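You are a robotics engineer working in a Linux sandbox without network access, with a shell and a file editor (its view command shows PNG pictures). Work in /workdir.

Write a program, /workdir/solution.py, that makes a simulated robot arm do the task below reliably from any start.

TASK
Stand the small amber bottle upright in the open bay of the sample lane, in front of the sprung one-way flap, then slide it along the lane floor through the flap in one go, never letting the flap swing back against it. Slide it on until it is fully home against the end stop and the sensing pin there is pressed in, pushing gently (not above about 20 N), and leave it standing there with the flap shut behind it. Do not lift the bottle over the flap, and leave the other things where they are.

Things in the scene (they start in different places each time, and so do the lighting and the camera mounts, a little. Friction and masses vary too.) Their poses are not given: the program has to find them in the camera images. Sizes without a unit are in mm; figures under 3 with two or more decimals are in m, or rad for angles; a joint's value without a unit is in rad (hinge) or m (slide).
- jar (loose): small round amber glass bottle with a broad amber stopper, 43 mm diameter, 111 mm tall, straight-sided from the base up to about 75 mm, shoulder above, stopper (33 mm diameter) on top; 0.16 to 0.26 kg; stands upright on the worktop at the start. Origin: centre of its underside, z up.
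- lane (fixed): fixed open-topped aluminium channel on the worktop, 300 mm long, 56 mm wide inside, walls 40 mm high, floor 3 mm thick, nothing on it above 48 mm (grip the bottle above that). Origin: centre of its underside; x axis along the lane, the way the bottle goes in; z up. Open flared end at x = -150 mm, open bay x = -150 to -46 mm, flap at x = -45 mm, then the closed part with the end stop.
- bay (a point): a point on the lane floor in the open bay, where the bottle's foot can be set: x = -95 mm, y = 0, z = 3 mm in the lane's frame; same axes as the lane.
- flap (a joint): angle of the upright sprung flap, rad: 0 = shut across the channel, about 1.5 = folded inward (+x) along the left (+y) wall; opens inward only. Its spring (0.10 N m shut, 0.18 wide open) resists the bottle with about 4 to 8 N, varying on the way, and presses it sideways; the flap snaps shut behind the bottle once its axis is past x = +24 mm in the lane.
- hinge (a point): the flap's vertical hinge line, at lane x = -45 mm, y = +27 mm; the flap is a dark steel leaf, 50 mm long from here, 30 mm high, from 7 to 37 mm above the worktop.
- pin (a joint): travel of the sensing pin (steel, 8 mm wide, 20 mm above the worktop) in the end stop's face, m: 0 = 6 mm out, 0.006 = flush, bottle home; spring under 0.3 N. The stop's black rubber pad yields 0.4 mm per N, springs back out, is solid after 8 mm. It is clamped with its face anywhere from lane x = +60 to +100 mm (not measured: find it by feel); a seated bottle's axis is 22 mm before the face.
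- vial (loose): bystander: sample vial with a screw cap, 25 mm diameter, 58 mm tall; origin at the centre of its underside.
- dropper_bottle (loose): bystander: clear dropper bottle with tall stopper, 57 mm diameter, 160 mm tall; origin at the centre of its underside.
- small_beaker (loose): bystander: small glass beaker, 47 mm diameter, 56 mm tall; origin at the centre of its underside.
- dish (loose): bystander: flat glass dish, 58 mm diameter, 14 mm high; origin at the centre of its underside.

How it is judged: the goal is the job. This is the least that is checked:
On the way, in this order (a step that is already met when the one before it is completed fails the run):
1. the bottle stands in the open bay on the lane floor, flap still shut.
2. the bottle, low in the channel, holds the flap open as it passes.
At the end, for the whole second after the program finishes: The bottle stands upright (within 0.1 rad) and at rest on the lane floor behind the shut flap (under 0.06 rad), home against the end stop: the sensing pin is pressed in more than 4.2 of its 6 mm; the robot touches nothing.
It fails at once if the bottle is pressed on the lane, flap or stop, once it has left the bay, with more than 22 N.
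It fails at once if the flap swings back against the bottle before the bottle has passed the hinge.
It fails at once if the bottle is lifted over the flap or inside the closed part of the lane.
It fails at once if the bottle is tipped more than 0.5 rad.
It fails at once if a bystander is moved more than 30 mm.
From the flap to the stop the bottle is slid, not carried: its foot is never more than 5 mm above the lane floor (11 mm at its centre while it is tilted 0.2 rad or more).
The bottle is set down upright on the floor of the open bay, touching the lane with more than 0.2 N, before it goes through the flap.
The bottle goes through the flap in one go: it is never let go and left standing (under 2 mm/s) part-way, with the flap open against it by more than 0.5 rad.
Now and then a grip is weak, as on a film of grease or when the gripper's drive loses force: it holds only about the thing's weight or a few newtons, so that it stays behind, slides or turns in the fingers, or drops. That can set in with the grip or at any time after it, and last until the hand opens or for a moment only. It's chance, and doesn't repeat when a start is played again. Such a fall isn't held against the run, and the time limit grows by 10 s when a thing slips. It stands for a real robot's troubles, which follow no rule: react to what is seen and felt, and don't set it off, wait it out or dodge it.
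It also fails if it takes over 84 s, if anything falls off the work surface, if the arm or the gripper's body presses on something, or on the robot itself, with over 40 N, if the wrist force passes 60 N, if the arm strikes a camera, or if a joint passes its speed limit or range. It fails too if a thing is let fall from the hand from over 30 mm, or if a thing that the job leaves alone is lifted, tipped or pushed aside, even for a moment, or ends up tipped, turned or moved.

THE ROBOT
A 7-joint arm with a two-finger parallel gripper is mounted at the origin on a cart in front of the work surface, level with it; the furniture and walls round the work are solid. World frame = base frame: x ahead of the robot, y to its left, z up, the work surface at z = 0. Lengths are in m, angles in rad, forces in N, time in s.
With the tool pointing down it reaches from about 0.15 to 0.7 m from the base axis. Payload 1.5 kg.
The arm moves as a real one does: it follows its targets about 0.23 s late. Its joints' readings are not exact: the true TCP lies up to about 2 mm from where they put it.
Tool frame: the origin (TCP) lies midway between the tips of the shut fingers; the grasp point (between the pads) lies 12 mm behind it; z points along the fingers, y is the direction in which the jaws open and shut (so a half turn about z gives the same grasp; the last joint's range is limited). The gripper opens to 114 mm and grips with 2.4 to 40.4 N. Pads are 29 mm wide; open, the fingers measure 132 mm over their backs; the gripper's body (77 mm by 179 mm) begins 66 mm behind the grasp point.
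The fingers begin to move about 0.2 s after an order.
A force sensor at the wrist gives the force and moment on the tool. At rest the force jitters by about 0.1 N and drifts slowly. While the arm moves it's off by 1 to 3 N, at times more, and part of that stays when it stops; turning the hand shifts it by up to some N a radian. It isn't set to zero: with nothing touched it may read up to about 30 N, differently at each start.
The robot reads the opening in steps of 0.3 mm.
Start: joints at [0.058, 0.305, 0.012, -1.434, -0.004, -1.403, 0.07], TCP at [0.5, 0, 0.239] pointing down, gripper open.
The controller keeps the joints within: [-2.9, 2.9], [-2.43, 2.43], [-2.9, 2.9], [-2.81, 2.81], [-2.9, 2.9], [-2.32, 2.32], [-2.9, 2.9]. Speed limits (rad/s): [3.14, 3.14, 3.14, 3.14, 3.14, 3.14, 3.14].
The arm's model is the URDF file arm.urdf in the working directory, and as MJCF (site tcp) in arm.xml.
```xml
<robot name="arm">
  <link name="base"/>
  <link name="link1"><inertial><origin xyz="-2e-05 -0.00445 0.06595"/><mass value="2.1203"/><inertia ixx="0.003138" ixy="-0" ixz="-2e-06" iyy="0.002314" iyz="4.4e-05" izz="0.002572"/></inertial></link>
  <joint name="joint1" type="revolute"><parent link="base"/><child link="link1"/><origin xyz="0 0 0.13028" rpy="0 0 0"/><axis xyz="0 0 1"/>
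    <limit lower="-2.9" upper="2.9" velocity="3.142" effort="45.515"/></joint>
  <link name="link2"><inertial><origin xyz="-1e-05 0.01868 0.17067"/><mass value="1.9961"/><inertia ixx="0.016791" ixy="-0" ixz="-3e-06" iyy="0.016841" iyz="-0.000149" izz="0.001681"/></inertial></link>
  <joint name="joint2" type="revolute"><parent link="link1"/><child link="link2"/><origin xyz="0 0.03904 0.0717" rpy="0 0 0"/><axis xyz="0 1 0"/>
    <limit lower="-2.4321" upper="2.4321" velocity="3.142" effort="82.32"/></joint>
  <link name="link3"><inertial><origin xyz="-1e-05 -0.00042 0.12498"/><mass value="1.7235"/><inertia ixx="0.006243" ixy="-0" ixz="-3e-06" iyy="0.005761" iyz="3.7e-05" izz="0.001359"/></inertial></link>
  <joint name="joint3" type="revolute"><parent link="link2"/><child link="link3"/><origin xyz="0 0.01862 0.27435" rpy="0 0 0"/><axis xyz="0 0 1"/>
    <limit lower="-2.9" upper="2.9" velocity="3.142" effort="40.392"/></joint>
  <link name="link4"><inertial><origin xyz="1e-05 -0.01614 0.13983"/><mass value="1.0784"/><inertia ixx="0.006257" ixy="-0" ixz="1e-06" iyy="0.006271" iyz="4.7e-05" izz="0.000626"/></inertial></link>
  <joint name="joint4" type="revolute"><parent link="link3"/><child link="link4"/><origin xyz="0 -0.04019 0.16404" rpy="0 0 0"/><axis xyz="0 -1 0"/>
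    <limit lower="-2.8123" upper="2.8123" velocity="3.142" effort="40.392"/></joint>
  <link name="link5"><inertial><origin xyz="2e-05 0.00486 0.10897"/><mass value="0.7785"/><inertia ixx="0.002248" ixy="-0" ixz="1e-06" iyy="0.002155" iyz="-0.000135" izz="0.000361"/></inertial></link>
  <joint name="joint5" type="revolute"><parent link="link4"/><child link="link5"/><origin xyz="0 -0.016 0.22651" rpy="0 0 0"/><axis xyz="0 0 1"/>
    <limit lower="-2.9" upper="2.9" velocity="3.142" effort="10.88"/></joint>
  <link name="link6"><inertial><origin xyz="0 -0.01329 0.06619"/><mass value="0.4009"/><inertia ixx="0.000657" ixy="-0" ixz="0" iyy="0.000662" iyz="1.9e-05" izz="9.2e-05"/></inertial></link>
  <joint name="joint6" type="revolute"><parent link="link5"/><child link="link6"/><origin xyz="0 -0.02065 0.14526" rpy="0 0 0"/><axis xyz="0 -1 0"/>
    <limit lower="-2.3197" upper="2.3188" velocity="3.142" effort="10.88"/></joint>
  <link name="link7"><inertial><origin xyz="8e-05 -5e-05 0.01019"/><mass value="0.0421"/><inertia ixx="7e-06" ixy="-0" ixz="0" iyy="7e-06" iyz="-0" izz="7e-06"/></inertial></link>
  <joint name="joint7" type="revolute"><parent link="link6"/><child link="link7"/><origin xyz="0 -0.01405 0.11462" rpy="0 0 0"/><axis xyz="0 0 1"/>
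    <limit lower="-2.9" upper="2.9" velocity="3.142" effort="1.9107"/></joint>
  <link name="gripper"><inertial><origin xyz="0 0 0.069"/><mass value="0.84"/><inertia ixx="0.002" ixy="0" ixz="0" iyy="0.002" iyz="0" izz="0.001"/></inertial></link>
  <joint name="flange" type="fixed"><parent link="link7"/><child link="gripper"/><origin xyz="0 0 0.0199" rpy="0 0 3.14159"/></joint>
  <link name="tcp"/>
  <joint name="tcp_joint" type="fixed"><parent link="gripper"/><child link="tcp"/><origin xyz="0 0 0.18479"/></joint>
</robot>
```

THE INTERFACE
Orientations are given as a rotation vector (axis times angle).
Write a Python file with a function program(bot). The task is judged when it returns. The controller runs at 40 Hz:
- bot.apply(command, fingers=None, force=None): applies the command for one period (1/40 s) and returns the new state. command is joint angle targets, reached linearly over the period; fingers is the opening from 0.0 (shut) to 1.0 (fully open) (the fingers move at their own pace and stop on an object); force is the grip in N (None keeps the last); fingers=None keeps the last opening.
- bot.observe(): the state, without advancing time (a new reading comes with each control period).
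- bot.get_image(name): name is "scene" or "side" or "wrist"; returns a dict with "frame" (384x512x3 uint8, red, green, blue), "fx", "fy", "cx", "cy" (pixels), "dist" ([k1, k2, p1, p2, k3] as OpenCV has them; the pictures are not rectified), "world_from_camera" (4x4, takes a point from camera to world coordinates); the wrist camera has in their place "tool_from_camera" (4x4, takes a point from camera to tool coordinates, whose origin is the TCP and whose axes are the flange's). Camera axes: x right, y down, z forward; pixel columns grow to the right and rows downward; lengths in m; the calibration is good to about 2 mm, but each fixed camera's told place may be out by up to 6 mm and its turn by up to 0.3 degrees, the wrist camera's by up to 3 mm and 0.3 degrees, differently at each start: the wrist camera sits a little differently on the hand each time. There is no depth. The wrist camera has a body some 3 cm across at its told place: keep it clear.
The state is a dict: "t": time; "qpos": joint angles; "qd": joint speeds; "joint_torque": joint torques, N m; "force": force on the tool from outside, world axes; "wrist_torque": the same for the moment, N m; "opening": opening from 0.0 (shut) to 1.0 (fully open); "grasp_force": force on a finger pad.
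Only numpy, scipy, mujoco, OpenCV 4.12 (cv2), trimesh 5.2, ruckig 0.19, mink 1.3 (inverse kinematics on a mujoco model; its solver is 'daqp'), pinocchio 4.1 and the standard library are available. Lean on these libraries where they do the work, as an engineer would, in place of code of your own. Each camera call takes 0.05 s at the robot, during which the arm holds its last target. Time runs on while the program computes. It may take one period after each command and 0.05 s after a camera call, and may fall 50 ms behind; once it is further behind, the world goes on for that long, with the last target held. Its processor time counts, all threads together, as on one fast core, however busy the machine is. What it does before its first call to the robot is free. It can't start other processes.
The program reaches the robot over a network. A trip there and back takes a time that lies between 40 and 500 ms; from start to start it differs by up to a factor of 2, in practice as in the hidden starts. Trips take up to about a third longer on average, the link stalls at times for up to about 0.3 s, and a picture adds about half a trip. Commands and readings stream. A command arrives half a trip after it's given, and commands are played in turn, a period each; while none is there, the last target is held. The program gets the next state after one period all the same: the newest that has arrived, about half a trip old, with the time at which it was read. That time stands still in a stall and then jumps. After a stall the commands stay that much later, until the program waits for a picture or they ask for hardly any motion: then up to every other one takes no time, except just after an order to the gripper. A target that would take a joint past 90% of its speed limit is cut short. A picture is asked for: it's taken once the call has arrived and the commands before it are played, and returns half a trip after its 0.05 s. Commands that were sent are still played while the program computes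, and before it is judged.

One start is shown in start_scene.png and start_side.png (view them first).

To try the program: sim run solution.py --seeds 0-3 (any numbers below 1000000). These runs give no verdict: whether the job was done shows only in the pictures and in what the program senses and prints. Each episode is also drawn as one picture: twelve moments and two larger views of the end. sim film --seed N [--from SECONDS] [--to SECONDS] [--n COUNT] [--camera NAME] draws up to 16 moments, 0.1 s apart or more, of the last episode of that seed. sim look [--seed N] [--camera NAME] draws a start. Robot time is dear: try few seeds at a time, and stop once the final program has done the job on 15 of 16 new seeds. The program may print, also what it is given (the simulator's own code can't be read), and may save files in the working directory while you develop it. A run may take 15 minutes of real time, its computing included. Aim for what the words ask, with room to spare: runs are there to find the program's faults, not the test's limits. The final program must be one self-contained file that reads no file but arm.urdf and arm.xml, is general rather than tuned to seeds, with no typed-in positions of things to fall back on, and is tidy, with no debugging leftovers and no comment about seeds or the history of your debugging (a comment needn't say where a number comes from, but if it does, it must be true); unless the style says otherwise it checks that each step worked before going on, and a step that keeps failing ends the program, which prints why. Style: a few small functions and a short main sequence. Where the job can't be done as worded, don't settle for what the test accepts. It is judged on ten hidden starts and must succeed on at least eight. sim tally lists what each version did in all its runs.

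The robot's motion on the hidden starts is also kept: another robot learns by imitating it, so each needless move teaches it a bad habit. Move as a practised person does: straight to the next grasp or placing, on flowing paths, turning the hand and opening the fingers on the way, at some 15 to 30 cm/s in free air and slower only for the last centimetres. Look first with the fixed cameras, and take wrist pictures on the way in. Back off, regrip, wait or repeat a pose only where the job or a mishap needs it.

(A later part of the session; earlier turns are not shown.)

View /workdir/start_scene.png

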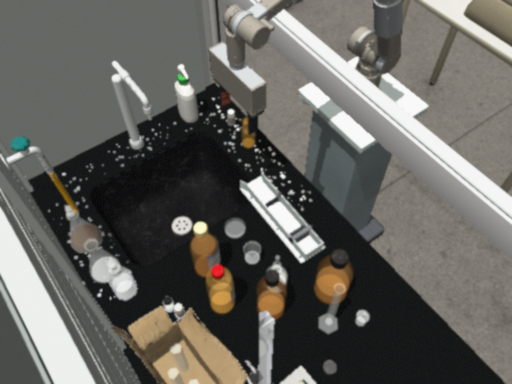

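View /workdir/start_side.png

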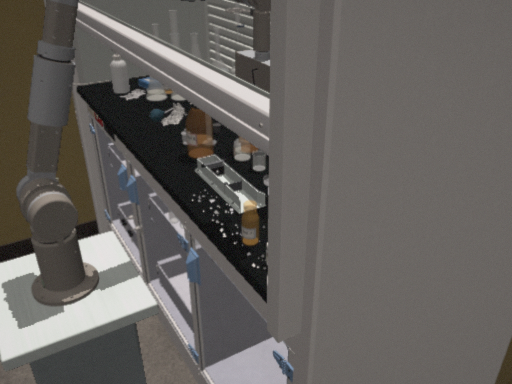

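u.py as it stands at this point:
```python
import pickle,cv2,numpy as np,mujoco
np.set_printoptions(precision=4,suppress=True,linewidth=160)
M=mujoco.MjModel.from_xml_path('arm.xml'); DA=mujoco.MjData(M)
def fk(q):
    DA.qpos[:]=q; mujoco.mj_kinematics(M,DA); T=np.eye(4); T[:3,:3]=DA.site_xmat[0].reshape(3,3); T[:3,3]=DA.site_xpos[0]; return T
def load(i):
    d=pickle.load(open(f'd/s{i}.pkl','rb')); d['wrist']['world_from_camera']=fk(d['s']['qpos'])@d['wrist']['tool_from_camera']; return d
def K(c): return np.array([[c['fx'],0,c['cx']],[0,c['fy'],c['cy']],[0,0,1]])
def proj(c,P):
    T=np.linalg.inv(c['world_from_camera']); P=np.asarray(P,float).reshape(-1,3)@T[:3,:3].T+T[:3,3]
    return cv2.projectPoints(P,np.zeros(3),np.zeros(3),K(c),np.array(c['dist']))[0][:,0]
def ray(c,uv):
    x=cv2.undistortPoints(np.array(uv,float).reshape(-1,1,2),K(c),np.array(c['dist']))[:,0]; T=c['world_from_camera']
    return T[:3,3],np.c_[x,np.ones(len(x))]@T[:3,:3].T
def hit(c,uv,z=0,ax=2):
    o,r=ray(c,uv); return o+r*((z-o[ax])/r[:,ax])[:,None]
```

```bash
cd /workdir; cat > solution.py <<'E'
"""Stand the amber bottle in the lane's bay and slide it through the flap to the end stop.

The hand points down with its jaws along the lane, so one finger pushes the bottle from
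behind. A hand pose is (x, y, z, yaw); a thing's pose is (x, y) or (x, y, yaw).
"""
import cv2
import mink
import mujoco
import numpy as np
from scipy.ndimage import convolve1d
from scipy.optimize import minimize

cv2.setNumThreads(1)

DT = 1 / 40
STROKE = 0.114                      # widest gap between the pads
WIDTH, OPEN = 0.043, 0.070          # the bottle, and the gap that passes freely over it
GRIP_Z, CLEAR_Z = 0.051, 0.135      # fingertips above the foot: gripping, clear of the stopper
CARRY_GRIP, PUSH_GRIP = 12.0, 35.0
FLOOR_Z, LOW_CARRY, HIGH_CARRY = 0.003, 0.009, 0.075
LIP_X, BAY_X, FLAP_FREE_X = -0.1715, -0.095, 0.024   # the bottle's axis along the lane


class Failed(Exception):
    """A step did not work and the job cannot go on."""


# ---------------------------------------------------------------- seeing

def box(xs, ys, zs):
    return np.array([(x, y, z) for x in xs for y in ys for z in zs]) / 1000


def lathe(*rings):
    a = np.linspace(0, 2 * np.pi, 20, endpoint=False)
    return np.vstack([np.c_[r * np.cos(a), r * np.sin(a), np.full(20, z)] for r, z in rings]) / 1000


# A shape is a colour and a list of convex parts, sized in mm.
BOTTLE = "amber", [lathe((21.5, 0), (21.5, 75), (14, 90)), lathe((14, 90), (16.5, 98), (16.5, 111))]
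VIAL = "pale", [lathe((12.5, 0), (11, 58))]
LANE = "pale", [box((-150, 150), (-42, 42), (0, 3)), box((-130, 150), (-31, 31), (0, 40)),
                np.vstack([box([-150], (-43, 43), (0, 40)), box([-130], (-31, 31), (0, 40))])]


def turn(yaw):
    c, s = np.cos(yaw), np.sin(yaw)
    return np.array([[c, -s, 0], [s, c, 0], [0, 0, 1]])


def place(pose, points):
    """World coordinates of points given in a thing's frame."""
    return np.asarray(points) @ turn(pose[2] if len(pose) > 2 else 0).T + [pose[0], pose[1], 0]


class View:
    """One picture, with the camera's pose in the world."""

    def __init__(self, shot, camera):
        self.axes, self.eye = camera[:3, :3], camera[:3, 3]
        matrix = [[shot["fx"], 0, shot["cx"]], [0, shot["fy"], shot["cy"]], [0, 0, 1]]
        self.lens = np.array(matrix), np.array(shot["dist"], float)
        hue, sat, self.value = cv2.split(cv2.cvtColor(shot["frame"], cv2.COLOR_RGB2HSV))
        self.masks = {"amber": np.uint8((hue > 10) & (hue < 33) & (sat > 100) & (self.value > 55)),
                      "pale": np.uint8((sat < 75) & (self.value > 90))}

    def pixels(self, points):
        local = (points - self.eye) @ self.axes
        return cv2.projectPoints(local, np.zeros(3), np.zeros(3), *self.lens)[0][:, 0]

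    def points(self, pixels, z):
        flat = cv2.undistortPoints(np.float64(pixels), *self.lens)[:, 0]
        rays = np.c_[flat, np.ones(len(flat))] @ self.axes.T
        return self.eye + rays * (z - self.eye[2]) / rays[:, 2:]

    def silhouette(self, parts, pose):
        canvas = np.zeros_like(self.value)
        for part in parts:
            corners = np.int32(np.round(16 * self.pixels(place(pose, part))))
            cv2.fillConvexPoly(canvas, cv2.convexHull(corners), 255, cv2.LINE_AA, 4)
        return canvas

    def spot(self, shape):
        """Rough pose of the blob most like the shape, and their overlap (0 to 1)."""
        colour, parts = shape
        _, labels, stats, _ = cv2.connectedComponentsWithStats(self.masks[colour], connectivity=4)
        best = None, 0.0
        for label in np.flatnonzero((stats[:, 4] > 100) & (stats[:, 4] < 20000)):
            blob = labels == label
            xy = self.points(cv2.findNonZero(np.uint8(blob)), np.vstack(parts)[:, 2].max() / 2)[:, :2]
            long_axis = np.linalg.eigh(np.cov(xy.T))[1][:, 1]
            pose = np.r_[xy.mean(0), np.arctan2(long_axis[1], long_axis[0])]
            drawn = self.silhouette(parts, pose) > 127
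            overlap = np.count_nonzero(drawn & blob) / np.count_nonzero(drawn | blob)
            if overlap > best[1]:
                best = pose, overlap
        return best

    def fit(self, shape, pose):
        """Pose at which the silhouette best covers its colour, and the share of it so coloured."""
        colour, parts = shape
        evidence = cv2.GaussianBlur(np.float32(self.masks[colour]), (0, 0), 1.2) - 0.5
        steps = np.diag([0.006, 0.006, 0.03][:len(pose)])
        pose = minimize(lambda p: -np.sum(self.silhouette(parts, p) * evidence) / 255, pose,
                        method="Nelder-Mead",
                        options=dict(initial_simplex=np.vstack([pose, pose + steps]),
                                     xatol=2e-4, fatol=1.0, maxfev=150)).x
        return pose, cv2.mean(self.masks[colour], np.uint8(self.silhouette(parts, pose) > 127))[0]

    def brightness(self, lane, xs, z):
        """Brightness along the lane at height z, read on both sides of the pin."""
        rows = [self.pixels(place(lane, [(x, y, z) for x in xs])) for y in (-0.015, -0.011, 0.011, 0.015)]
        return cv2.remap(self.value, np.float32(rows), None, cv2.INTER_LINEAR).mean(0)


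def find_lane(scene, wrist):
    rough, overlap = scene.spot(LANE)
    if overlap < 0.55:
        rough, overlap = wrist.spot(LANE)
    if overlap < 0.55:
        raise Failed("cannot see the lane")
    # The black stop tells the two ends apart.
    ends = [rough, rough + [0, 0, np.pi]]
    rough = min(ends, key=lambda pose: wrist.brightness(pose, np.arange(0.06, 0.11, 0.002), 0.02).mean())
    lane, share = wrist.fit(LANE, rough)
    if share < 0.7:
        raise Failed("the lane's outline does not fit the picture")
    return lane


def find_bottle(wrist):
    rough, overlap = wrist.spot(BOTTLE)
    if overlap < 0.15:
        raise Failed("cannot see the bottle")
    return wrist.fit(BOTTLE, rough[:2])


def find_seat(wrist, lane):
    """Lane x at which to expect the bottle to meet the stop: where the bright floor turns black."""
    xs = np.arange(0.045, 0.120, 0.0005)
    light = wrist.brightness(lane, xs, FLOOR_Z)
    face = xs[np.argmax(light <= light.min() + 0.3 * np.ptp(light))]
    return np.clip(face, 0.060, 0.100) - 0.022


# ---------------------------------------------------------------- moving

def path(start, legs, blend=0.4):
    """One pose per period along (pose, speed) legs, with corners and speed changes rounded."""
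    poses = np.array([start] + [pose for pose, _ in legs])
    lengths = np.linalg.norm(np.diff(poses, axis=0) * [1, 1, 1, 0.15], axis=1)
    times = np.r_[0, np.cumsum(lengths / [speed for _, speed in legs] + 1e-6)]
    ticks = np.arange(-blend / 2, times[-1] + blend / 2 + DT, DT)
    samples = np.column_stack([np.interp(ticks, times, column) for column in poses.T])
    window = np.hanning(2 * round(blend / 2 / DT) + 1)
    return convolve1d(samples, window / window.sum(), axis=0, mode="nearest")[1:]


class Arm:
    def __init__(self, bot):
        model = mujoco.MjModel.from_xml_path("arm.xml")
        self.ordered, self.measured = mink.Configuration(model), mink.Configuration(model)
        self.reach = mink.FrameTask("tcp", "site", position_cost=1.0, orientation_cost=0.3)
        self.posture = mink.PostureTask(model, cost=1e-3)
        self.bot, self.states = bot, [bot.observe()]
        self.ordered.update(self.states[-1]["qpos"])
        self.posture.set_target_from_configuration(self.ordered)
        self.goal = self.pose()

    def tool(self):
        self.measured.update(self.states[-1]["qpos"])
        return self.measured.get_transform_frame_to_world("tcp", "site").as_matrix()

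    def pose(self):
        tool = self.tool()
        return np.r_[tool[:3, 3], np.arctan2(tool[1, 0], tool[0, 0])]

    def force(self, count=3):
        return np.mean([state["force"] for state in self.states[-count:]], axis=0)

    def gap(self):
        return self.states[-1]["opening"] * STROKE

    def step(self, goal, gap=None, grip=None):
        """Order a hand pose, and perhaps a finger gap and grip force, for one period."""
        self.goal = np.array(goal)
        down = mink.SO3.from_matrix(turn(goal[3]) @ np.diag([1.0, -1.0, -1.0]))
        self.reach.set_target(mink.SE3.from_rotation_and_translation(down, self.goal[:3]))
        for _ in range(2):
            speeds = mink.solve_ik(self.ordered, [self.reach, self.posture], DT, "daqp", damping=1e-6)
            self.ordered.integrate_inplace(speeds, DT)
        fingers = None if gap is None else gap / STROKE
        self.states.append(self.bot.apply(self.ordered.q, fingers=fingers, force=grip))

    def follow(self, goals, gap=None, alarm=lambda: False):
        """Play a path; False if the alarm cut it short."""
        for goal in goals:
            self.step(goal, gap)
            if alarm():
                return False
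        return True

    def hold(self, seconds, until=lambda: False):
        """Stay put for at most so long; True as soon as the condition holds."""
        return not self.follow([self.goal] * round(seconds / DT), alarm=until)

    def arrived(self):
        near = np.linalg.norm((self.pose() - self.goal)[:3]) < 0.002
        return near and np.abs(self.states[-1]["qd"]).max() < 0.01

    def look(self):
        self.arrived() or self.hold(1.5, self.arrived)
        shot = self.bot.get_image("wrist")
        self.states.append(self.bot.observe())
        return View(shot, self.tool() @ shot["tool_from_camera"])


def over_lane(lane, x, foot):
    """Hand pose that holds the bottle on the lane's centre line with its foot at this height."""
    return np.r_[place(lane, [x, 0, GRIP_Z + foot]), lane[2] % np.pi - np.pi / 2]
E
cat > tail1.py <<'E'

def program(bot):
    arm=Arm(bot); shot=bot.get_image("scene"); scene=View(shot,shot["world_from_camera"]); wrist=arm.look()
    lane=find_lane(scene,wrist); xy,share=find_bottle(wrist); seat=find_seat(wrist,lane); print(lane,xy,share,seat)
    yaw=.6*np.arctan2(xy[1],xy[0])
    arm.follow(path(arm.goal,[([*xy,CLEAR_Z,yaw],.25),([*xy,GRIP_Z,yaw],.12)]),gap=OPEN)
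    arm.hold(.1); arm.step(arm.goal,0,CARRY_GRIP); arm.hold(1.3); arm.look()
    up=arm.goal+[0,0,LOW_CARRY,0]
    arm.follow(path(arm.goal,[(up,.04),(over_lane(lane,LIP_X-.015,LOW_CARRY),.16),(over_lane(lane,LIP_X+.01,LOW_CARRY),.03),(over_lane(lane,BAY_X,FLOOR_Z+.002),.08)]))
    arm.hold(1,arm.arrived); f0=arm.force()
    arm.follow(path(arm.goal,[(over_lane(lane,BAY_X,-.002),.002)],.1),alarm=lambda:(arm.force()-f0)[2]>3)
    w=arm.look(); l2,sh=w.fit(LANE,lane); print(l2-lane,sh,find_seat(w,lane),w.fit(BOTTLE,arm.pose()[:2])[0]-arm.pose()[:2])
    arm.step(arm.goal,0,PUSH_GRIP); z=arm.goal[2]-GRIP_Z+.0005
    arm.follow(path(arm.goal,[(over_lane(lane,BAY_X,z),.01),(over_lane(lane,seat-.008,z),.04)]))
    arm.follow(path(arm.goal,[(over_lane(lane,seat+.008,z),.004)],.1),alarm=lambda:((arm.force()-f0)@turn(lane[2]))[0]<-5)
    arm.hold(1)
    arm.follow(path(arm.goal,[(over_lane(lane,seat-.005,z),.002)],.1))
    arm.hold(.6);arm.look()
    arm.step(arm.goal,OPEN); arm.hold(.8)
    arm.follow(path(arm.goal,[(arm.goal+[0,0,.1,0],.15),([.43,-.18,.2,0],.25)])); arm.look()
    arm.follow(path(arm.goal,[([.49,-.13,.2,-.5],.2)])); arm.look()
E
cat > wrap.py <<'E'

import pickle as _pk, time as _tm
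_prog=program; _fl=find_lane; _L={'steps':[],'pics':[]}
def find_lane(*a):
    _L['lane']=_fl(*a); return _L['lane']
_st=Arm.step
def _step(self,goal,gap=None,grip=None):
    _st(self,goal,gap,grip); _L['steps'].append((self.goal.copy(),gap,grip,self.states[-1]))
Arm.step=_step
class _B:
    def __init__(s,b): s.b=b; s.apply=b.apply; s.observe=b.observe
    def get_image(s,n):
        r=s.b.get_image(n); _L['pics'].append((n,r,s.b.observe())); return r
def program(bot):
    try: _prog(_B(bot))
    finally: _pk.dump(_L,open('d/last.pkl','wb'))
E
cat > plot.py <<'E'
from u import *; import sys
from solution import turn
def series(f):
    L=pickle.load(open(f,'rb')); lane=L['lane']; R=turn(lane[2]); o=np.r_[lane[:2],0]; S=[s[3] for s in L['steps']]
    return L,np.array([s['t'] for s in S]),1000*(np.array([s[0][:3] for s in L['steps']])-o)@R,1000*(np.array([fk(s['qpos'])[:3,3] for s in S])-o)@R,(np.array([s['force'] for s in S])-S[0]['force'])@R,np.array([s['opening']*114 for s in S]),np.array([s['grasp_force'] for s in S]),(np.array([s['wrist_torque'] for s in S])-S[0]['wrist_torque'])@R
if __name__=='__main__':
    L,t,G,P,F,g,gf,T=series(sys.argv[1]); a,b,n=float(sys.argv[2]),float(sys.argv[3]),int(sys.argv[4])
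    for i in range(0,len(t),n):
        if a<=t[i]<=b: print('%5.2f cmd %6.1f %5.1f %5.1f | %6.1f %5.1f %5.1f | F %5.1f %5.1f %5.1f | %5.1f %4.1f | %5.2f %5.2f'%(t[i],*G[i],*P[i],*F[i],g[i],gf[i],*T[i,:2]))
E
cat solution.py tail1.py wrap.py > dev.py; sim run dev.py --seeds 3; cp d/last.pkl d/e3.pkl; python plot.py d/e3.pkl 2 24 4
```

```text
seed 3: ran (29.2 s)
  peaks (forces smoothed over 0.04 s; joint_speed as a share of its limit): {'wrist_N': 18.73, 'joint_speed': 0.34}
  printed:
    [0.48699173 0.17804583 1.55076296] [ 0.43011372 -0.05487518] 0.9031737493275954 0.04650000000000002
    [0.00029987 0.01016691 0.01098517] 0.6692772667542707 0.04700000000000002 [5.92575073e-05 9.15023804e-04]
seed 3 drawn, picture: /workdir/pics/film_14_3.png
1 run
 2.00 cmd -234.0  52.2  78.4 | -224.4  40.6 148.4 | F   0.1   1.2  -0.1 |  69.9  0.0 |  0.09 -0.01
 2.10 cmd -234.0  52.2  66.5 | -230.5  46.1 135.5 | F  -1.1   1.1   0.1 |  69.9  0.0 |  0.04  0.06
 2.20 cmd -234.0  52.2  56.5 | -231.7  48.6 122.6 | F   0.4   0.3  -0.4 |  69.9  0.0 |  0.03 -0.02
 2.29 cmd -234.0  52.2  51.7 | -232.8  49.7 111.2 | F  -0.2  -0.4   0.0 |  69.9  0.0 |  0.02 -0.00
 2.39 cmd -234.0  52.2  51.0 | -233.3  50.2  98.9 | F  -0.3   0.7   0.7 |  69.9  0.0 |  0.01 -0.00
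 2.47 cmd -234.0  52.2  51.0 | -233.5  50.4  89.8 | F  -0.2  -0.0  -0.1 |  69.9  0.0 |  0.00 -0.01
 2.60 cmd -234.0  52.2  51.0 | -234.0  50.6  74.3 | F   0.1  -0.2  -0.7 |  69.9  0.0 |  0.00  0.00
 2.70 cmd -234.0  52.2  51.0 | -234.3  50.9  64.4 | F  -0.0  -0.3  -1.3 |  69.9  0.0 |  0.01 -0.01
 2.79 cmd -234.0  52.2  51.0 | -234.4  51.5  58.2 | F  -0.6  -0.3  -0.4 |  69.9  0.0 |  0.01  0.00
 2.89 cmd -234.0  52.2  51.0 | -234.4  51.8  54.5 | F  -0.3  -0.0  -0.4 |  69.9  0.0 |  0.00  0.00
 3.00 cmd -234.0  52.2  51.0 | -234.4  52.0  52.6 | F  -0.2  -0.0  -0.5 |  69.9  0.0 | -0.01 -0.00
 3.09 cmd -234.0  52.2  51.0 | -234.4  52.1  51.9 | F  -0.1   0.1  -0.5 |  68.0  0.0 |  0.00 -0.01
 3.20 cmd -234.0  52.2  51.0 | -234.4  52.2  51.4 | F  -0.2  -0.3  -0.3 |  57.8  0.0 |  0.00 -0.01
 3.28 cmd -234.0  52.2  51.0 | -234.4  52.2  51.2 | F  -0.3  -0.2  -0.3 |  48.5  0.0 |  0.00 -0.02
 3.39 cmd -234.0  52.2  51.0 | -234.7  52.3  51.2 | F  -1.0   0.1   0.0 |  42.2 12.0 |  0.02  0.17
 3.50 cmd -234.0  52.2  51.0 | -234.7  52.2  51.2 | F  -1.0  -0.1   0.1 |  42.2 12.0 |  0.02  0.14
 3.59 cmd -234.0  52.2  51.0 | -234.6  52.2  51.2 | F  -1.2   0.0   0.2 |  42.2 12.0 |  0.03  0.21
 3.67 cmd -234.0  52.2  51.0 | -234.6  52.2  51.2 | F  -1.4   0.2   0.3 |  42.2 12.0 |  0.05  0.25
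 3.77 cmd -234.0  52.2  51.0 | -234.6  52.2  51.2 | F  -1.3   0.2   0.8 |  42.2 12.0 |  0.05  0.25
 4.38 cmd -234.0  52.2  51.0 | -234.6  52.2  51.2 | F  -1.2   0.6   2.5 |  42.2 12.0 |  0.09  0.22
 4.47 cmd -234.0  52.2  51.2 | -234.6  52.2  51.2 | F  -1.1   0.6   2.7 |  42.2 12.0 |  0.10  0.22
 4.58 cmd -234.0  52.2  52.7 | -234.6  52.2  51.2 | F  -1.4   0.7   2.9 |  42.2 12.0 |  0.10  0.26
 4.67 cmd -233.8  51.9  55.9 | -234.6  52.1  51.1 | F  -1.5   0.7   3.0 |  42.2 12.0 |  0.11  0.31
 4.78 cmd -230.9  48.7  58.8 | -234.6  52.1  51.1 | F  -1.8   0.7   3.1 |  42.2 12.0 |  0.12  0.36
 4.88 cmd -223.1  40.2  59.9 | -234.6  52.2  51.1 | F  -1.8   0.8   3.1 |  42.2 12.0 |  0.12  0.39
 4.95 cmd -212.6  28.7  60.0 | -234.6  52.2  51.1 | F  -1.8   0.8   3.0 |  42.2 12.0 |  0.10  0.40
 5.08 cmd -202.0  17.0  60.0 | -234.6  52.3  51.2 | F  -2.0   0.3   2.3 |  42.2 12.0 |  0.03  0.42
 5.18 cmd -192.2   6.7  60.0 | -230.0  54.3  51.5 | F   1.6   0.1  -3.5 |  42.2 12.0 | -0.03 -0.31
 5.28 cmd -185.6   1.1  60.0 | -225.4  50.2  54.9 | F  -0.6  -0.1  -3.9 |  42.2 12.0 | -0.01  0.03
 5.38 cmd -181.8   0.0  60.0 | -221.0  40.4  58.7 | F  -0.2  -0.5  -2.3 |  42.2 12.0 | -0.00 -0.01
 5.47 cmd -178.8   0.0  60.0 | -215.1  31.4  60.1 | F  -0.4   0.3  -2.8 |  42.2 12.0 |  0.01  0.05
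 5.57 cmd -175.8  -0.0  60.0 | -205.4  21.5  60.3 | F  -0.1  -0.5  -2.3 |  42.2 12.0 |  0.02 -0.02
 5.67 cmd -172.8  -0.0  60.0 | -196.1  10.9  60.2 | F  -0.0   0.1  -2.1 |  42.2 12.0 |  0.01 -0.02
 5.77 cmd -169.8  -0.0  60.0 | -187.6   4.5  60.2 | F  -0.3  -0.1  -2.1 |  42.2 12.0 | -0.00  0.01
 5.88 cmd -166.8   0.0  60.0 | -182.7   2.0  59.9 | F   0.1   0.1  -3.0 |  42.2 12.0 | -0.00  0.01
 5.97 cmd -163.6   0.0  60.0 | -180.1   1.0  59.9 | F   0.0  -0.2  -2.5 |  42.2 12.0 |  0.01  0.00
 6.08 cmd -158.7  -0.0  59.8 | -176.9   0.4  60.0 | F  -0.2  -0.2  -2.5 |  42.2 12.0 |  0.01 -0.01
 6.18 cmd -151.7   0.0  59.4 | -173.7   0.2  60.0 | F  -0.3  -0.3  -2.4 |  42.2 12.0 |  0.01 -0.01
 6.27 cmd -143.7  -0.0  58.9 | -171.3   0.1  60.0 | F   0.1   0.0  -2.5 |  42.2 12.0 |  0.01 -0.01
 6.38 cmd -135.8   0.0  58.5 | -167.7   0.0  60.0 | F   0.0  -0.2  -2.8 |  42.2 12.0 |  0.01 -0.00
 6.47 cmd -127.8  -0.0  58.0 | -164.6  -0.0  59.9 | F  -0.4   0.0  -2.5 |  42.2 12.0 |  0.02 -0.00
 6.57 cmd -119.8   0.0  57.5 | -161.2  -0.1  59.8 | F   0.1   0.1  -2.3 |  42.2 12.0 |  0.00 -0.02
 6.67 cmd -111.8  -0.0  57.0 | -155.1   0.0  59.5 | F   0.0   0.1  -2.5 |  42.2 12.0 |  0.02  0.02
 6.78 cmd -103.9  -0.0  56.5 | -145.9   0.1  59.0 | F  -0.0  -0.4  -3.0 |  42.2 12.0 |  0.01 -0.00
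 6.88 cmd  -97.8   0.0  56.2 | -137.8   0.1  58.5 | F  -0.2  -0.1  -3.1 |  42.2 12.0 |  0.00  0.01
 6.98 cmd  -95.3  -0.0  56.0 | -129.7   0.0  58.1 | F  -0.1  -0.4  -2.6 |  42.2 12.0 | -0.00 -0.00
 7.08 cmd  -95.0  -0.0  56.0 | -121.6  -0.0  57.6 | F  -0.3  -0.4  -2.5 |  42.2 12.0 |  0.01 -0.01
 7.17 cmd  -95.0  -0.0  56.0 | -114.3  -0.0  57.2 | F  -0.4   0.2  -2.8 |  42.2 12.0 | -0.00 -0.02
 7.28 cmd  -95.0  -0.0  56.0 | -106.6  -0.1  56.7 | F  -0.2   0.1  -2.9 |  42.2 12.0 |  0.01 -0.01
 7.32 cmd  -95.0  -0.0  56.0 | -103.5  -0.0  56.6 | F  -0.2   0.3  -2.7 |  42.2 12.0 |  0.01 -0.01
 7.48 cmd  -95.0  -0.0  56.0 |  -95.9   0.1  56.2 | F  -0.3   0.1  -2.8 |  42.2 12.0 |  0.01 -0.00
 7.58 cmd  -95.0  -0.0  56.0 |  -95.2  -0.0  56.1 | F  -0.3  -0.2  -2.7 |  42.2 12.0 |  0.01 -0.01
 7.68 cmd  -95.0  -0.0  56.0 |  -95.2  -0.1  56.0 | F  -0.3  -0.1  -2.4 |  42.2 12.0 |  0.01  0.00
 7.78 cmd  -95.0  -0.0  56.0 |  -95.2  -0.1  56.0 | F  -0.3  -0.2  -2.6 |  42.2 12.0 |  0.00 -0.01
 7.88 cmd  -95.0  -0.0  55.8 |  -95.2  -0.0  56.0 | F  -0.2  -0.2  -2.5 |  42.2 12.0 |  0.01 -0.01
 7.98 cmd  -95.0  -0.0  55.6 |  -95.2  -0.0  56.0 | F  -0.2  -0.1  -2.6 |  42.2 12.0 |  0.01 -0.01
 8.08 cmd  -95.0  -0.0  55.4 |  -95.2  -0.0  56.0 | F  -0.3  -0.2  -2.6 |  42.2 12.0 |  0.00 -0.00
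 8.18 cmd  -95.0  -0.0  55.2 |  -95.1  -0.0  56.0 | F  -0.5  -0.2  -2.6 |  42.2 12.0 |  0.01  0.00
 8.28 cmd  -95.0  -0.0  55.0 |  -95.0   0.0  55.9 | F  -0.1  -0.1  -2.6 |  42.2 12.0 |  0.01 -0.02
 8.38 cmd  -95.0  -0.0  54.8 |  -95.0   0.0  55.8 | F  -0.4  -0.1  -2.6 |  42.2 12.0 |  0.01 -0.00
 8.47 cmd  -95.0  -0.0  54.6 |  -95.0   0.1  55.7 | F  -0.4  -0.0  -2.6 |  42.2 12.0 |  0.02 -0.01
 8.57 cmd  -95.0  -0.0  54.4 |  -95.0  -0.2  55.6 | F  -0.2  -0.3  -2.9 |  42.2 12.0 | -0.01 -0.02
 8.68 cmd  -95.0  -0.0  54.2 |  -94.9  -0.4  55.4 | F   0.0  -0.1  -2.7 |  42.2 12.0 | -0.00 -0.01
 8.78 cmd  -95.0  -0.0  54.0 |  -94.9  -0.5  55.3 | F   0.1   0.0  -2.7 |  42.2 12.0 |  0.01 -0.01
 8.88 cmd  -95.0  -0.0  53.8 |  -94.8  -0.6  55.1 | F  -0.1   0.1  -2.8 |  42.2 12.0 |  0.01 -0.01
 8.98 cmd  -95.0  -0.0  53.6 |  -94.8  -0.8  55.0 | F  -0.1  -0.3  -2.7 |  42.2 12.0 |  0.01 -0.01
 9.07 cmd  -95.0  -0.0  53.4 |  -94.8  -0.9  54.9 | F   0.1  -0.1  -2.7 |  42.2 12.0 |  0.01 -0.00
 9.16 cmd  -95.0  -0.0  53.2 |  -94.6  -0.9  54.7 | F   0.0  -0.0  -2.7 |  42.2 12.0 |  0.01 -0.00
 9.28 cmd  -95.0  -0.0  53.0 |  -94.5  -1.1  54.6 | F  -0.1   0.1  -2.6 |  42.2 12.0 |  0.02 -0.01
 9.38 cmd  -95.0  -0.0  52.8 |  -94.4  -0.9  54.3 | F  -0.1   0.3  -2.7 |  42.2 12.0 |  0.01 -0.02
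 9.48 cmd  -95.0  -0.0  52.6 |  -94.5  -1.0  54.2 | F  -0.1   0.2  -1.1 |  42.2 12.0 |  0.00 -0.04
 9.58 cmd  -95.0  -0.0  52.4 |  -94.5  -1.0  54.2 | F  -0.1   0.0   0.1 |  42.2 12.0 |  0.00 -0.04
 9.68 cmd  -95.0  -0.0  52.2 |  -94.5  -1.0  54.2 | F   0.0   0.1   1.3 |  42.2 12.0 |  0.03 -0.07
 9.78 cmd  -95.0  -0.0  52.2 |  -94.5  -1.0  54.1 | F   0.1   0.3   3.2 |  42.2 12.0 |  0.04 -0.09
 9.88 cmd  -95.0  -0.0  52.2 |  -94.5  -1.0  54.1 | F   0.2   0.4   4.6 |  42.2 12.0 |  0.05 -0.15
 9.97 cmd  -95.0  -0.0  52.2 |  -94.5  -1.0  54.1 | F   0.5   0.4   6.1 |  42.2 12.0 |  0.06 -0.18
10.07 cmd  -95.0  -0.0  52.2 |  -94.5  -1.0  54.1 | F   0.5   0.3   6.6 |  42.2 12.0 |  0.07 -0.19
10.18 cmd  -95.0  -0.0  52.2 |  -94.5  -1.0  54.1 | F   0.5   0.4   6.8 |  42.2 12.0 |  0.06 -0.18
10.28 cmd  -95.0  -0.0  52.2 |  -94.5  -1.0  54.1 | F   0.4   0.4   6.9 |  42.2 12.0 |  0.06 -0.18
10.35 cmd  -95.0  -0.0  52.2 |  -94.5  -1.0  54.1 | F   0.4   0.4   6.8 |  42.2 12.0 |  0.06 -0.19
10.48 cmd  -95.0  -0.0  52.2 |  -94.5  -1.0  54.1 | F   0.4   0.5   6.9 |  42.2 12.0 |  0.06 -0.19
10.57 cmd  -95.0  -0.0  52.2 |  -94.5  -1.0  54.1 | F   0.5   0.4   6.9 |  42.2 12.0 |  0.06 -0.20
10.68 cmd  -95.0  -0.0  52.2 |  -94.5  -1.0  54.1 | F   0.5   0.4   6.8 |  42.2 12.0 |  0.05 -0.19
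10.78 cmd  -95.0  -0.0  52.2 |  -94.5  -1.0  54.1 | F   0.4   0.4   6.9 |  42.2 12.0 |  0.06 -0.20
10.88 cmd  -95.0  -0.0  52.2 |  -94.5  -1.0  54.1 | F   0.4   0.4   6.9 |  42.2 12.0 |  0.06 -0.19
10.98 cmd  -95.0  -0.0  52.2 |  -94.5  -1.0  54.1 | F   0.5   0.4   6.9 |  42.2 12.0 |  0.06 -0.19
11.08 cmd  -95.0  -0.0  52.2 |  -94.5  -1.0  54.1 | F   0.5   0.3   6.8 |  42.2 12.0 |  0.06 -0.19
11.66 cmd  -95.0  -0.0  52.2 |  -94.5  -1.0  54.1 | F   0.5   0.4   6.9 |  42.2 12.0 |  0.06 -0.19
11.76 cmd  -95.0  -0.0  52.2 |  -94.5  -1.0  54.1 | F   0.5   0.4   6.8 |  42.2 12.0 |  0.06 -0.20
11.86 cmd  -94.6  -0.0  52.4 |  -94.5  -1.0  54.1 | F   0.4   0.4   6.8 |  42.2 12.0 |  0.05 -0.19
11.95 cmd  -92.6  -0.0  52.6 |  -94.5  -1.0  54.1 | F   0.5   0.3   6.9 |  41.8 35.0 |  0.06 -0.19
12.05 cmd  -89.0   0.0  52.7 |  -94.5  -1.0  54.1 | F   0.5   0.4   6.9 |  41.8 35.0 |  0.05 -0.20
12.15 cmd  -85.0  -0.0  52.7 |  -94.5  -1.0  54.1 | F   0.5   0.4   7.0 |  41.8 35.0 |  0.06 -0.20
12.25 cmd  -81.0  -0.0  52.7 |  -94.5  -1.0  54.1 | F   0.3   0.2   6.9 |  41.8 35.0 |  0.06 -0.16
12.36 cmd  -77.0   0.0  52.7 |  -94.4  -1.0  54.1 | F  -0.4  -0.0   6.5 |  41.8 35.0 |  0.00  0.04
12.44 cmd  -73.0   0.0  52.7 |  -94.4  -1.0  54.0 | F  -0.0   0.2   8.0 |  41.8 35.0 |  0.03 -0.12
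12.55 cmd  -69.0  -0.0  52.7 |  -94.1  -0.9  54.1 | F  -0.6   0.2   8.5 |  41.8 35.0 | -0.00  0.05
12.66 cmd  -65.0  -0.0  52.7 |  -93.9  -0.9  54.1 | F  -1.1  -0.3   7.5 |  41.8 35.0 | -0.05  0.13
12.76 cmd  -61.0  -0.0  52.7 |  -93.5  -0.7  54.2 | F  -4.1  -0.9   7.2 |  41.8 35.0 | -0.23  0.90
12.84 cmd  -57.0  -0.0  52.7 |  -93.0  -0.7  54.3 | F  -6.1  -0.8   7.9 |  41.8 35.0 | -0.24  1.40
12.94 cmd  -53.0  -0.0  52.7 |  -90.3  -0.4  54.3 | F  -5.9  -1.1   8.2 |  41.8 35.0 | -0.13  1.41
13.06 cmd  -49.0  -0.0  52.7 |  -86.8  -0.3  54.3 | F  -6.4  -0.1   8.7 |  41.8 35.0 | -0.07  1.46
13.14 cmd  -45.0  -0.0  52.7 |  -84.1  -0.2  54.3 | F  -6.3   0.0   8.6 |  41.8 35.0 | -0.03  1.47
13.25 cmd  -41.0   0.0  52.7 |  -80.6  -0.3  54.3 | F  -6.7   0.4   8.6 |  41.8 35.0 | -0.01  1.48
13.36 cmd  -37.0  -0.0  52.7 |  -76.9  -0.3  54.3 | F  -6.6  -0.0   8.9 |  41.8 35.0 |  0.01  1.48
13.44 cmd  -33.0   0.0  52.7 |  -73.7  -0.4  54.3 | F  -6.4   0.2   8.9 |  41.8 35.0 |  0.02  1.48
13.54 cmd  -29.0   0.0  52.7 |  -69.8  -0.5  54.3 | F  -6.5   0.5   8.3 |  41.8 35.0 |  0.02  1.49
13.65 cmd  -25.0  -0.0  52.7 |  -67.6  -0.6  54.3 | F  -8.8  -0.3   8.9 |  41.8 35.0 | -0.01  1.97
13.76 cmd  -21.0  -0.0  52.7 |  -66.0  -0.6  54.4 | F -10.9   0.9  10.2 |  41.8 35.0 |  0.05  2.39
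13.86 cmd  -17.0  -0.0  52.7 |  -63.7  -0.5  54.4 | F -11.8   0.7  10.0 |  41.8 35.0 |  0.12  2.61
13.95 cmd  -13.0   0.0  52.7 |  -61.7  -0.5  54.4 | F -12.2   1.0  10.6 |  41.8 35.1 |  0.14  2.82
14.05 cmd   -9.0  -0.0  52.7 |  -59.6  -0.5  54.5 | F -13.2   1.7  11.2 |  41.8 35.1 |  0.18  3.10
14.13 cmd   -5.0  -0.0  52.7 |  -57.2  -0.6  54.5 | F -13.5   1.5  11.0 |  41.8 35.1 |  0.18  3.14
14.25 cmd   -1.0  -0.0  52.7 |  -54.2  -1.1  54.5 | F -14.7   0.8  10.5 |  41.8 35.1 |  0.14  3.39
14.34 cmd    3.0   0.0  52.7 |  -52.0  -1.6  54.6 | F -15.4   0.0  10.4 |  41.8 35.1 |  0.05  3.51
14.46 cmd    7.0   0.0  52.7 |  -46.8  -2.9  54.5 | F -13.5  -0.9   9.4 |  41.8 35.1 | -0.19  3.16
14.56 cmd   11.0  -0.0  52.7 |  -39.7  -4.5  54.5 | F -12.1  -2.4   7.1 |  41.8 35.1 | -0.54  2.70
14.66 cmd   15.0  -0.0  52.7 |  -33.4  -5.2  54.4 | F -10.4  -3.1   6.5 |  41.8 35.0 | -0.66  2.35
14.76 cmd   19.0   0.0  52.7 |  -27.4  -5.5  54.4 | F  -8.8  -3.2   6.4 |  41.8 35.0 | -0.71  2.12
14.84 cmd   23.0   0.0  52.7 |  -23.2  -5.6  54.4 | F  -9.4  -3.2   6.4 |  41.8 35.0 | -0.73  2.09
14.95 cmd   27.0   0.0  52.7 |  -18.3  -5.7  54.4 | F  -8.4  -3.3   6.2 |  41.8 35.0 | -0.73  2.01
15.05 cmd   31.0  -0.0  52.7 |  -13.6  -5.8  54.4 | F  -8.8  -2.9   6.2 |  41.8 35.0 | -0.75  1.90
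15.16 cmd   34.8   0.0  52.7 |   -8.7  -5.8  54.4 | F  -7.8  -3.8   6.9 |  41.8 35.0 | -0.73  1.83
15.25 cmd   37.5  -0.0  52.7 |   -4.8  -5.8  54.4 | F  -7.8  -3.1   6.4 |  41.8 35.0 | -0.71  1.80
15.34 cmd   38.4   0.0  52.7 |   -1.0  -5.8  54.4 | F  -7.6  -3.3   6.4 |  41.8 35.0 | -0.68  1.77
15.45 cmd   38.5   0.0  52.7 |    4.4  -5.9  54.4 | F  -6.4  -2.8   6.3 |  41.8 35.0 | -0.64  1.49
15.55 cmd   38.5   0.0  52.7 |    9.8  -5.8  54.4 | F  -6.3  -3.3   6.2 |  41.8 35.0 | -0.67  1.41
15.66 cmd   38.5   0.0  52.7 |   15.6  -5.8  54.3 | F  -5.2  -3.7   6.7 |  41.8 35.0 | -0.64  1.24
15.76 cmd   38.5   0.0  52.7 |   19.0  -5.1  54.3 | F  -4.2  -2.6   6.4 |  41.8 35.0 | -0.51  0.97
15.84 cmd   38.5   0.0  52.7 |   20.3  -4.7  54.3 | F  -5.0  -2.2   7.2 |  41.8 35.0 | -0.46  1.11
15.96 cmd   38.5   0.0  52.7 |   20.7  -4.6  54.3 | F  -5.3  -2.0   7.5 |  41.8 35.0 | -0.43  1.17
16.04 cmd   38.5   0.0  52.7 |   20.7  -4.6  54.3 | F  -5.6  -1.9   7.5 |  41.8 35.0 | -0.42  1.20
16.16 cmd   38.5   0.0  52.7 |   20.8  -4.6  54.3 | F  -5.5  -2.0   7.4 |  41.8 35.0 | -0.42  1.22
16.26 cmd   38.5   0.0  52.7 |   20.8  -4.6  54.3 | F  -5.6  -2.0   7.6 |  41.8 35.0 | -0.42  1.23
16.35 cmd   38.5   0.0  52.7 |   20.8  -4.6  54.3 | F  -5.6  -2.0   7.5 |  41.8 35.0 | -0.43  1.23
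16.46 cmd   38.5   0.0  52.7 |   20.8  -4.6  54.3 | F  -5.6  -1.9   7.6 |  41.8 35.0 | -0.42  1.24
16.55 cmd   38.5   0.0  52.7 |   20.8  -4.6  54.3 | F  -5.6  -1.9   7.6 |  41.8 35.0 | -0.41  1.22
16.65 cmd   38.7   0.0  52.7 |   20.8  -4.6  54.3 | F  -5.6  -1.9   7.6 |  41.8 35.0 | -0.41  1.23
16.76 cmd   38.9   0.0  52.7 |   20.8  -4.6  54.3 | F  -5.6  -2.0   7.6 |  41.8 35.0 | -0.42  1.23
16.86 cmd   39.1   0.0  52.7 |   20.8  -4.6  54.3 | F  -5.6  -1.9   7.5 |  41.8 35.0 | -0.41  1.23
16.94 cmd   39.3   0.0  52.7 |   20.8  -4.6  54.3 | F  -5.5  -1.8   7.5 |  41.8 35.0 | -0.41  1.24
17.05 cmd   39.5   0.0  52.7 |   20.8  -4.6  54.3 | F  -5.5  -1.9   7.6 |  41.8 35.0 | -0.42  1.22
17.16 cmd   39.7  -0.0  52.7 |   21.2  -4.5  54.3 | F  -4.9  -1.9   7.0 |  41.8 35.0 | -0.38  1.14
17.25 cmd   39.9   0.0  52.7 |   21.3  -4.4  54.3 | F  -5.1  -1.9   7.5 |  41.8 35.0 | -0.39  1.19
17.33 cmd   40.1  -0.0  52.7 |   21.3  -4.4  54.3 | F  -5.3  -1.9   7.5 |  41.8 35.0 | -0.38  1.23
17.45 cmd   40.3   0.0  52.7 |   21.3  -4.4  54.3 | F  -5.4  -1.8   7.6 |  41.8 35.0 | -0.37  1.26
17.55 cmd   40.5   0.0  52.7 |   21.4  -4.4  54.3 | F  -5.6  -1.8   7.7 |  41.8 35.0 | -0.37  1.30
17.65 cmd   40.7   0.0  52.7 |   21.4  -4.4  54.3 | F  -5.6  -1.9   7.7 |  41.8 35.0 | -0.37  1.32
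17.75 cmd   40.9   0.0  52.7 |   21.4  -4.4  54.3 | F  -5.8  -1.8   7.9 |  41.8 35.0 | -0.37  1.36
17.84 cmd   41.1  -0.0  52.7 |   21.6  -4.4  54.3 | F  -5.3  -1.5   7.9 |  41.8 35.0 | -0.34  1.30
17.94 cmd   41.3   0.0  52.7 |   21.9  -4.3  54.3 | F  -5.4  -1.6   7.9 |  41.8 35.0 | -0.33  1.30
18.06 cmd   41.5  -0.0  52.7 |   22.0  -4.3  54.3 | F  -5.7  -1.5   7.9 |  41.8 35.0 | -0.34  1.36
18.16 cmd   41.5   0.0  52.7 |   22.1  -4.3  54.3 | F  -5.9  -1.7   8.1 |  41.8 35.0 | -0.32  1.33
18.26 cmd   41.5   0.0  52.7 |   22.3  -4.3  54.3 | F  -6.0  -1.7   8.1 |  41.8 35.0 | -0.31  1.36
18.35 cmd   41.5   0.0  52.7 |   22.3  -4.3  54.3 | F  -6.1  -1.8   8.2 |  41.8 35.0 | -0.32  1.39
18.45 cmd   41.5   0.0  52.7 |   22.3  -4.3  54.3 | F  -6.3  -1.8   8.1 |  41.8 35.0 | -0.32  1.41
18.56 cmd   41.5   0.0  52.7 |   22.3  -4.3  54.3 | F  -6.4  -1.8   8.1 |  41.8 35.0 | -0.31  1.43
18.66 cmd   41.5   0.0  52.7 |   22.3  -4.3  54.3 | F  -6.4  -1.8   8.1 |  41.8 35.0 | -0.30  1.44
18.76 cmd   41.5   0.0  52.7 |   22.3  -4.3  54.3 | F  -6.4  -1.8   8.1 |  41.8 35.0 | -0.31  1.44
18.86 cmd   41.5   0.0  52.7 |   22.3  -4.3  54.3 | F  -6.4  -1.8   8.1 |  41.8 35.0 | -0.32  1.44
18.95 cmd   41.5   0.0  52.7 |   22.3  -4.3  54.3 | F  -6.4  -1.7   8.1 |  41.8 35.0 | -0.31  1.46
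19.06 cmd   41.5   0.0  52.7 |   22.3  -4.3  54.3 | F  -6.5  -1.8   8.2 |  41.8 35.0 | -0.31  1.44
19.16 cmd   41.5   0.0  52.7 |   22.3  -4.3  54.3 | F  -6.4  -1.8   8.1 |  41.8 35.0 | -0.30  1.45
19.23 cmd   41.5   0.0  52.7 |   22.3  -4.3  54.3 | F  -6.4  -1.7   8.1 |  41.8 35.0 | -0.31  1.44
19.35 cmd   41.5   0.0  52.7 |   22.3  -4.3  54.3 | F  -6.4  -1.7   8.2 |  41.8 35.0 | -0.31  1.45
19.45 cmd   41.5   0.0  52.7 |   22.3  -4.3  54.3 | F  -6.5  -1.8   8.2 |  41.8 35.0 | -0.31  1.45
19.55 cmd   41.5   0.0  52.7 |   22.3  -4.3  54.3 | F  -6.5  -1.8   8.1 |  41.8 35.0 | -0.30  1.44
19.66 cmd   41.5   0.0  52.7 |   22.3  -4.3  54.3 | F  -6.5  -1.7   8.2 |  41.8 35.0 | -0.31  1.45
19.76 cmd   41.5   0.0  52.7 |   22.3  -4.3  54.3 | F  -6.5  -1.8   8.1 |  41.8 35.0 | -0.31  1.45
19.84 cmd   41.5   0.0  52.7 |   22.3  -4.3  54.3 | F  -6.4  -1.8   8.2 |  41.8 35.0 | -0.30  1.45
19.95 cmd   41.5   0.0  52.7 |   22.3  -4.3  54.3 | F  -6.4  -1.8   8.2 |  41.8 35.0 | -0.30  1.45
20.05 cmd   41.5   0.0  52.7 |   22.3  -4.3  54.3 | F  -6.4  -1.8   8.2 |  41.8 35.0 | -0.30  1.45
20.15 cmd   41.5   0.0  52.7 |   22.3  -4.3  54.3 | F  -6.5  -1.7   8.2 |  41.8 35.0 | -0.32  1.44
20.69 cmd   41.5   0.0  52.7 |   22.3  -4.3  54.3 | F  -6.4  -1.8   8.2 |  41.8 35.0 | -0.30  1.45
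20.82 cmd   41.5   0.0  52.7 |   22.3  -4.3  54.3 | F  -6.3  -1.7   8.2 |  41.8 35.0 | -0.31  1.45
20.93 cmd   41.5   0.0  52.7 |   22.3  -4.3  54.3 | F  -6.4  -1.9   8.2 |  41.8 35.0 | -0.32  1.45
21.02 cmd   41.5   0.0  52.7 |   22.3  -4.3  54.3 | F  -6.3  -1.7   8.1 |  41.8 35.0 | -0.30  1.44
21.12 cmd   41.5   0.0  52.7 |   22.3  -4.3  54.3 | F  -6.4  -1.8   8.2 |  41.8 35.0 | -0.31  1.43
21.22 cmd   41.5   0.0  52.7 |   27.2  -2.1  52.7 | F  -0.8  -0.8  -0.0 |  45.7  0.6 | -0.08  0.23
21.32 cmd   41.5   0.0  52.7 |   38.5   1.9  51.2 | F   0.6   0.1  -0.8 |  55.9  0.0 |  0.03 -0.05
21.43 cmd   41.5   0.0  52.7 |   43.4   2.1  50.8 | F   0.5  -0.5  -0.7 |  67.1  0.1 | -0.04 -0.08
21.52 cmd   41.5   0.0  52.7 |   42.9   2.4  51.0 | F  -0.4  -0.1  -0.5 |  69.6  0.0 |  0.01  0.00
21.62 cmd   41.5   0.0  53.5 |   43.6   1.8  51.4 | F  -0.1   0.1  -0.3 |  69.9  0.1 |  0.01 -0.01
21.73 cmd   41.5   0.0  59.2 |   44.3   1.4  51.7 | F   0.2  -0.1  -0.0 |  69.9  0.1 |  0.02 -0.03
21.82 cmd   41.5   0.0  71.6 |   44.3   1.1  51.8 | F  -0.1  -0.1  -0.1 |  69.9  0.1 |  0.01 -0.03
21.93 cmd   41.5   0.0  86.4 |   44.4   1.0  51.9 | F   0.0  -0.0  -0.1 |  69.9  0.0 |  0.01 -0.02
22.02 cmd   41.5   0.0 101.4 |   44.5   0.9  52.0 | F   0.2  -0.1  -0.5 |  69.9  0.1 |  0.00 -0.03
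22.12 cmd   41.5   0.0 116.4 |   44.0   1.4  52.9 | F  -0.5  -0.1  -0.9 |  69.9  0.1 |  0.00 -0.02
22.23 cmd   41.4   0.0 131.4 |   43.3   2.0  58.2 | F  -0.2   0.0  -1.3 |  69.9  0.1 |  0.00 -0.03
22.32 cmd   38.2   0.4 144.8 |   42.8   1.0  69.9 | F   0.6   0.7  -0.5 |  69.9  0.1 |  0.00 -0.03
22.43 cmd   24.9   2.1 153.3 |   42.5   0.2  84.0 | F  -0.3  -0.1   0.1 |  69.9  0.0 |  0.00 -0.00
22.50 cmd    2.5   4.9 157.3 |   42.4  -0.1  94.6 | F  -0.2   0.1  -0.1 |  69.9  0.1 | -0.01 -0.02
22.62 cmd  -22.2   7.9 160.2 |   42.2  -0.2 111.2 | F  -0.2  -0.2  -0.1 |  69.9  0.0 | -0.00 -0.01
22.71 cmd  -46.8  11.0 163.1 |   41.8  -0.2 124.2 | F   0.0  -0.5   0.1 |  69.9  0.0 |  0.00 -0.04
22.82 cmd  -71.4  14.0 166.0 |   37.2   0.5 138.0 | F   0.2  -0.2   0.2 |  69.9  0.0 |  0.00 -0.08
22.93 cmd  -96.1  17.1 168.9 |   23.9   0.1 149.5 | F   0.4  -0.7   1.2 |  69.9  0.0 | -0.03 -0.04
23.02 cmd -120.7  20.2 171.9 |    6.0   2.3 156.0 | F   0.6  -0.8  -0.2 |  69.9  0.0 |  0.04 -0.03
23.11 cmd -145.4  23.2 174.8 |  -12.4   4.0 159.8 | F   0.5   0.6  -0.5 |  69.9  0.0 |  0.00 -0.03
23.23 cmd -170.0  26.3 177.7 |  -40.2   7.1 164.1 | F   0.4  -0.5  -0.0 |  69.9  0.0 |  0.01 -0.02
23.32 cmd -194.6  29.4 180.6 |  -62.5   9.7 167.1 | F  -0.2  -1.2   0.1 |  69.9  0.0 |  0.00 -0.00
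23.43 cmd -219.3  32.4 183.5 |  -89.1  12.8 170.4 | F   0.1  -1.1  -0.9 |  69.9  0.0 |  0.02 -0.02
23.52 cmd -243.9  35.5 186.4 | -113.8  15.8 173.3 | F   0.3  -0.3  -0.5 |  69.9  0.0 |  0.01 -0.01
23.62 cmd -268.5  38.5 189.3 | -138.5  18.8 176.3 | F   0.3  -0.6  -0.1 |  69.9  0.0 |  0.01 -0.01
23.73 cmd -293.2  41.6 192.2 | -163.2  21.8 179.2 | F   0.1  -0.3  -0.5 |  69.9  0.0 |  0.01  0.00
23.82 cmd -317.8  44.7 195.1 | -185.9  24.6 181.9 | F   0.9  -0.2   0.1 |  69.9  0.0 |  0.02 -0.02
23.92 cmd -340.8  47.5 197.8 | -210.6  28.1 184.4 | F   1.0  -0.5   0.4 |  69.9  0.0 |  0.00 -0.01
```

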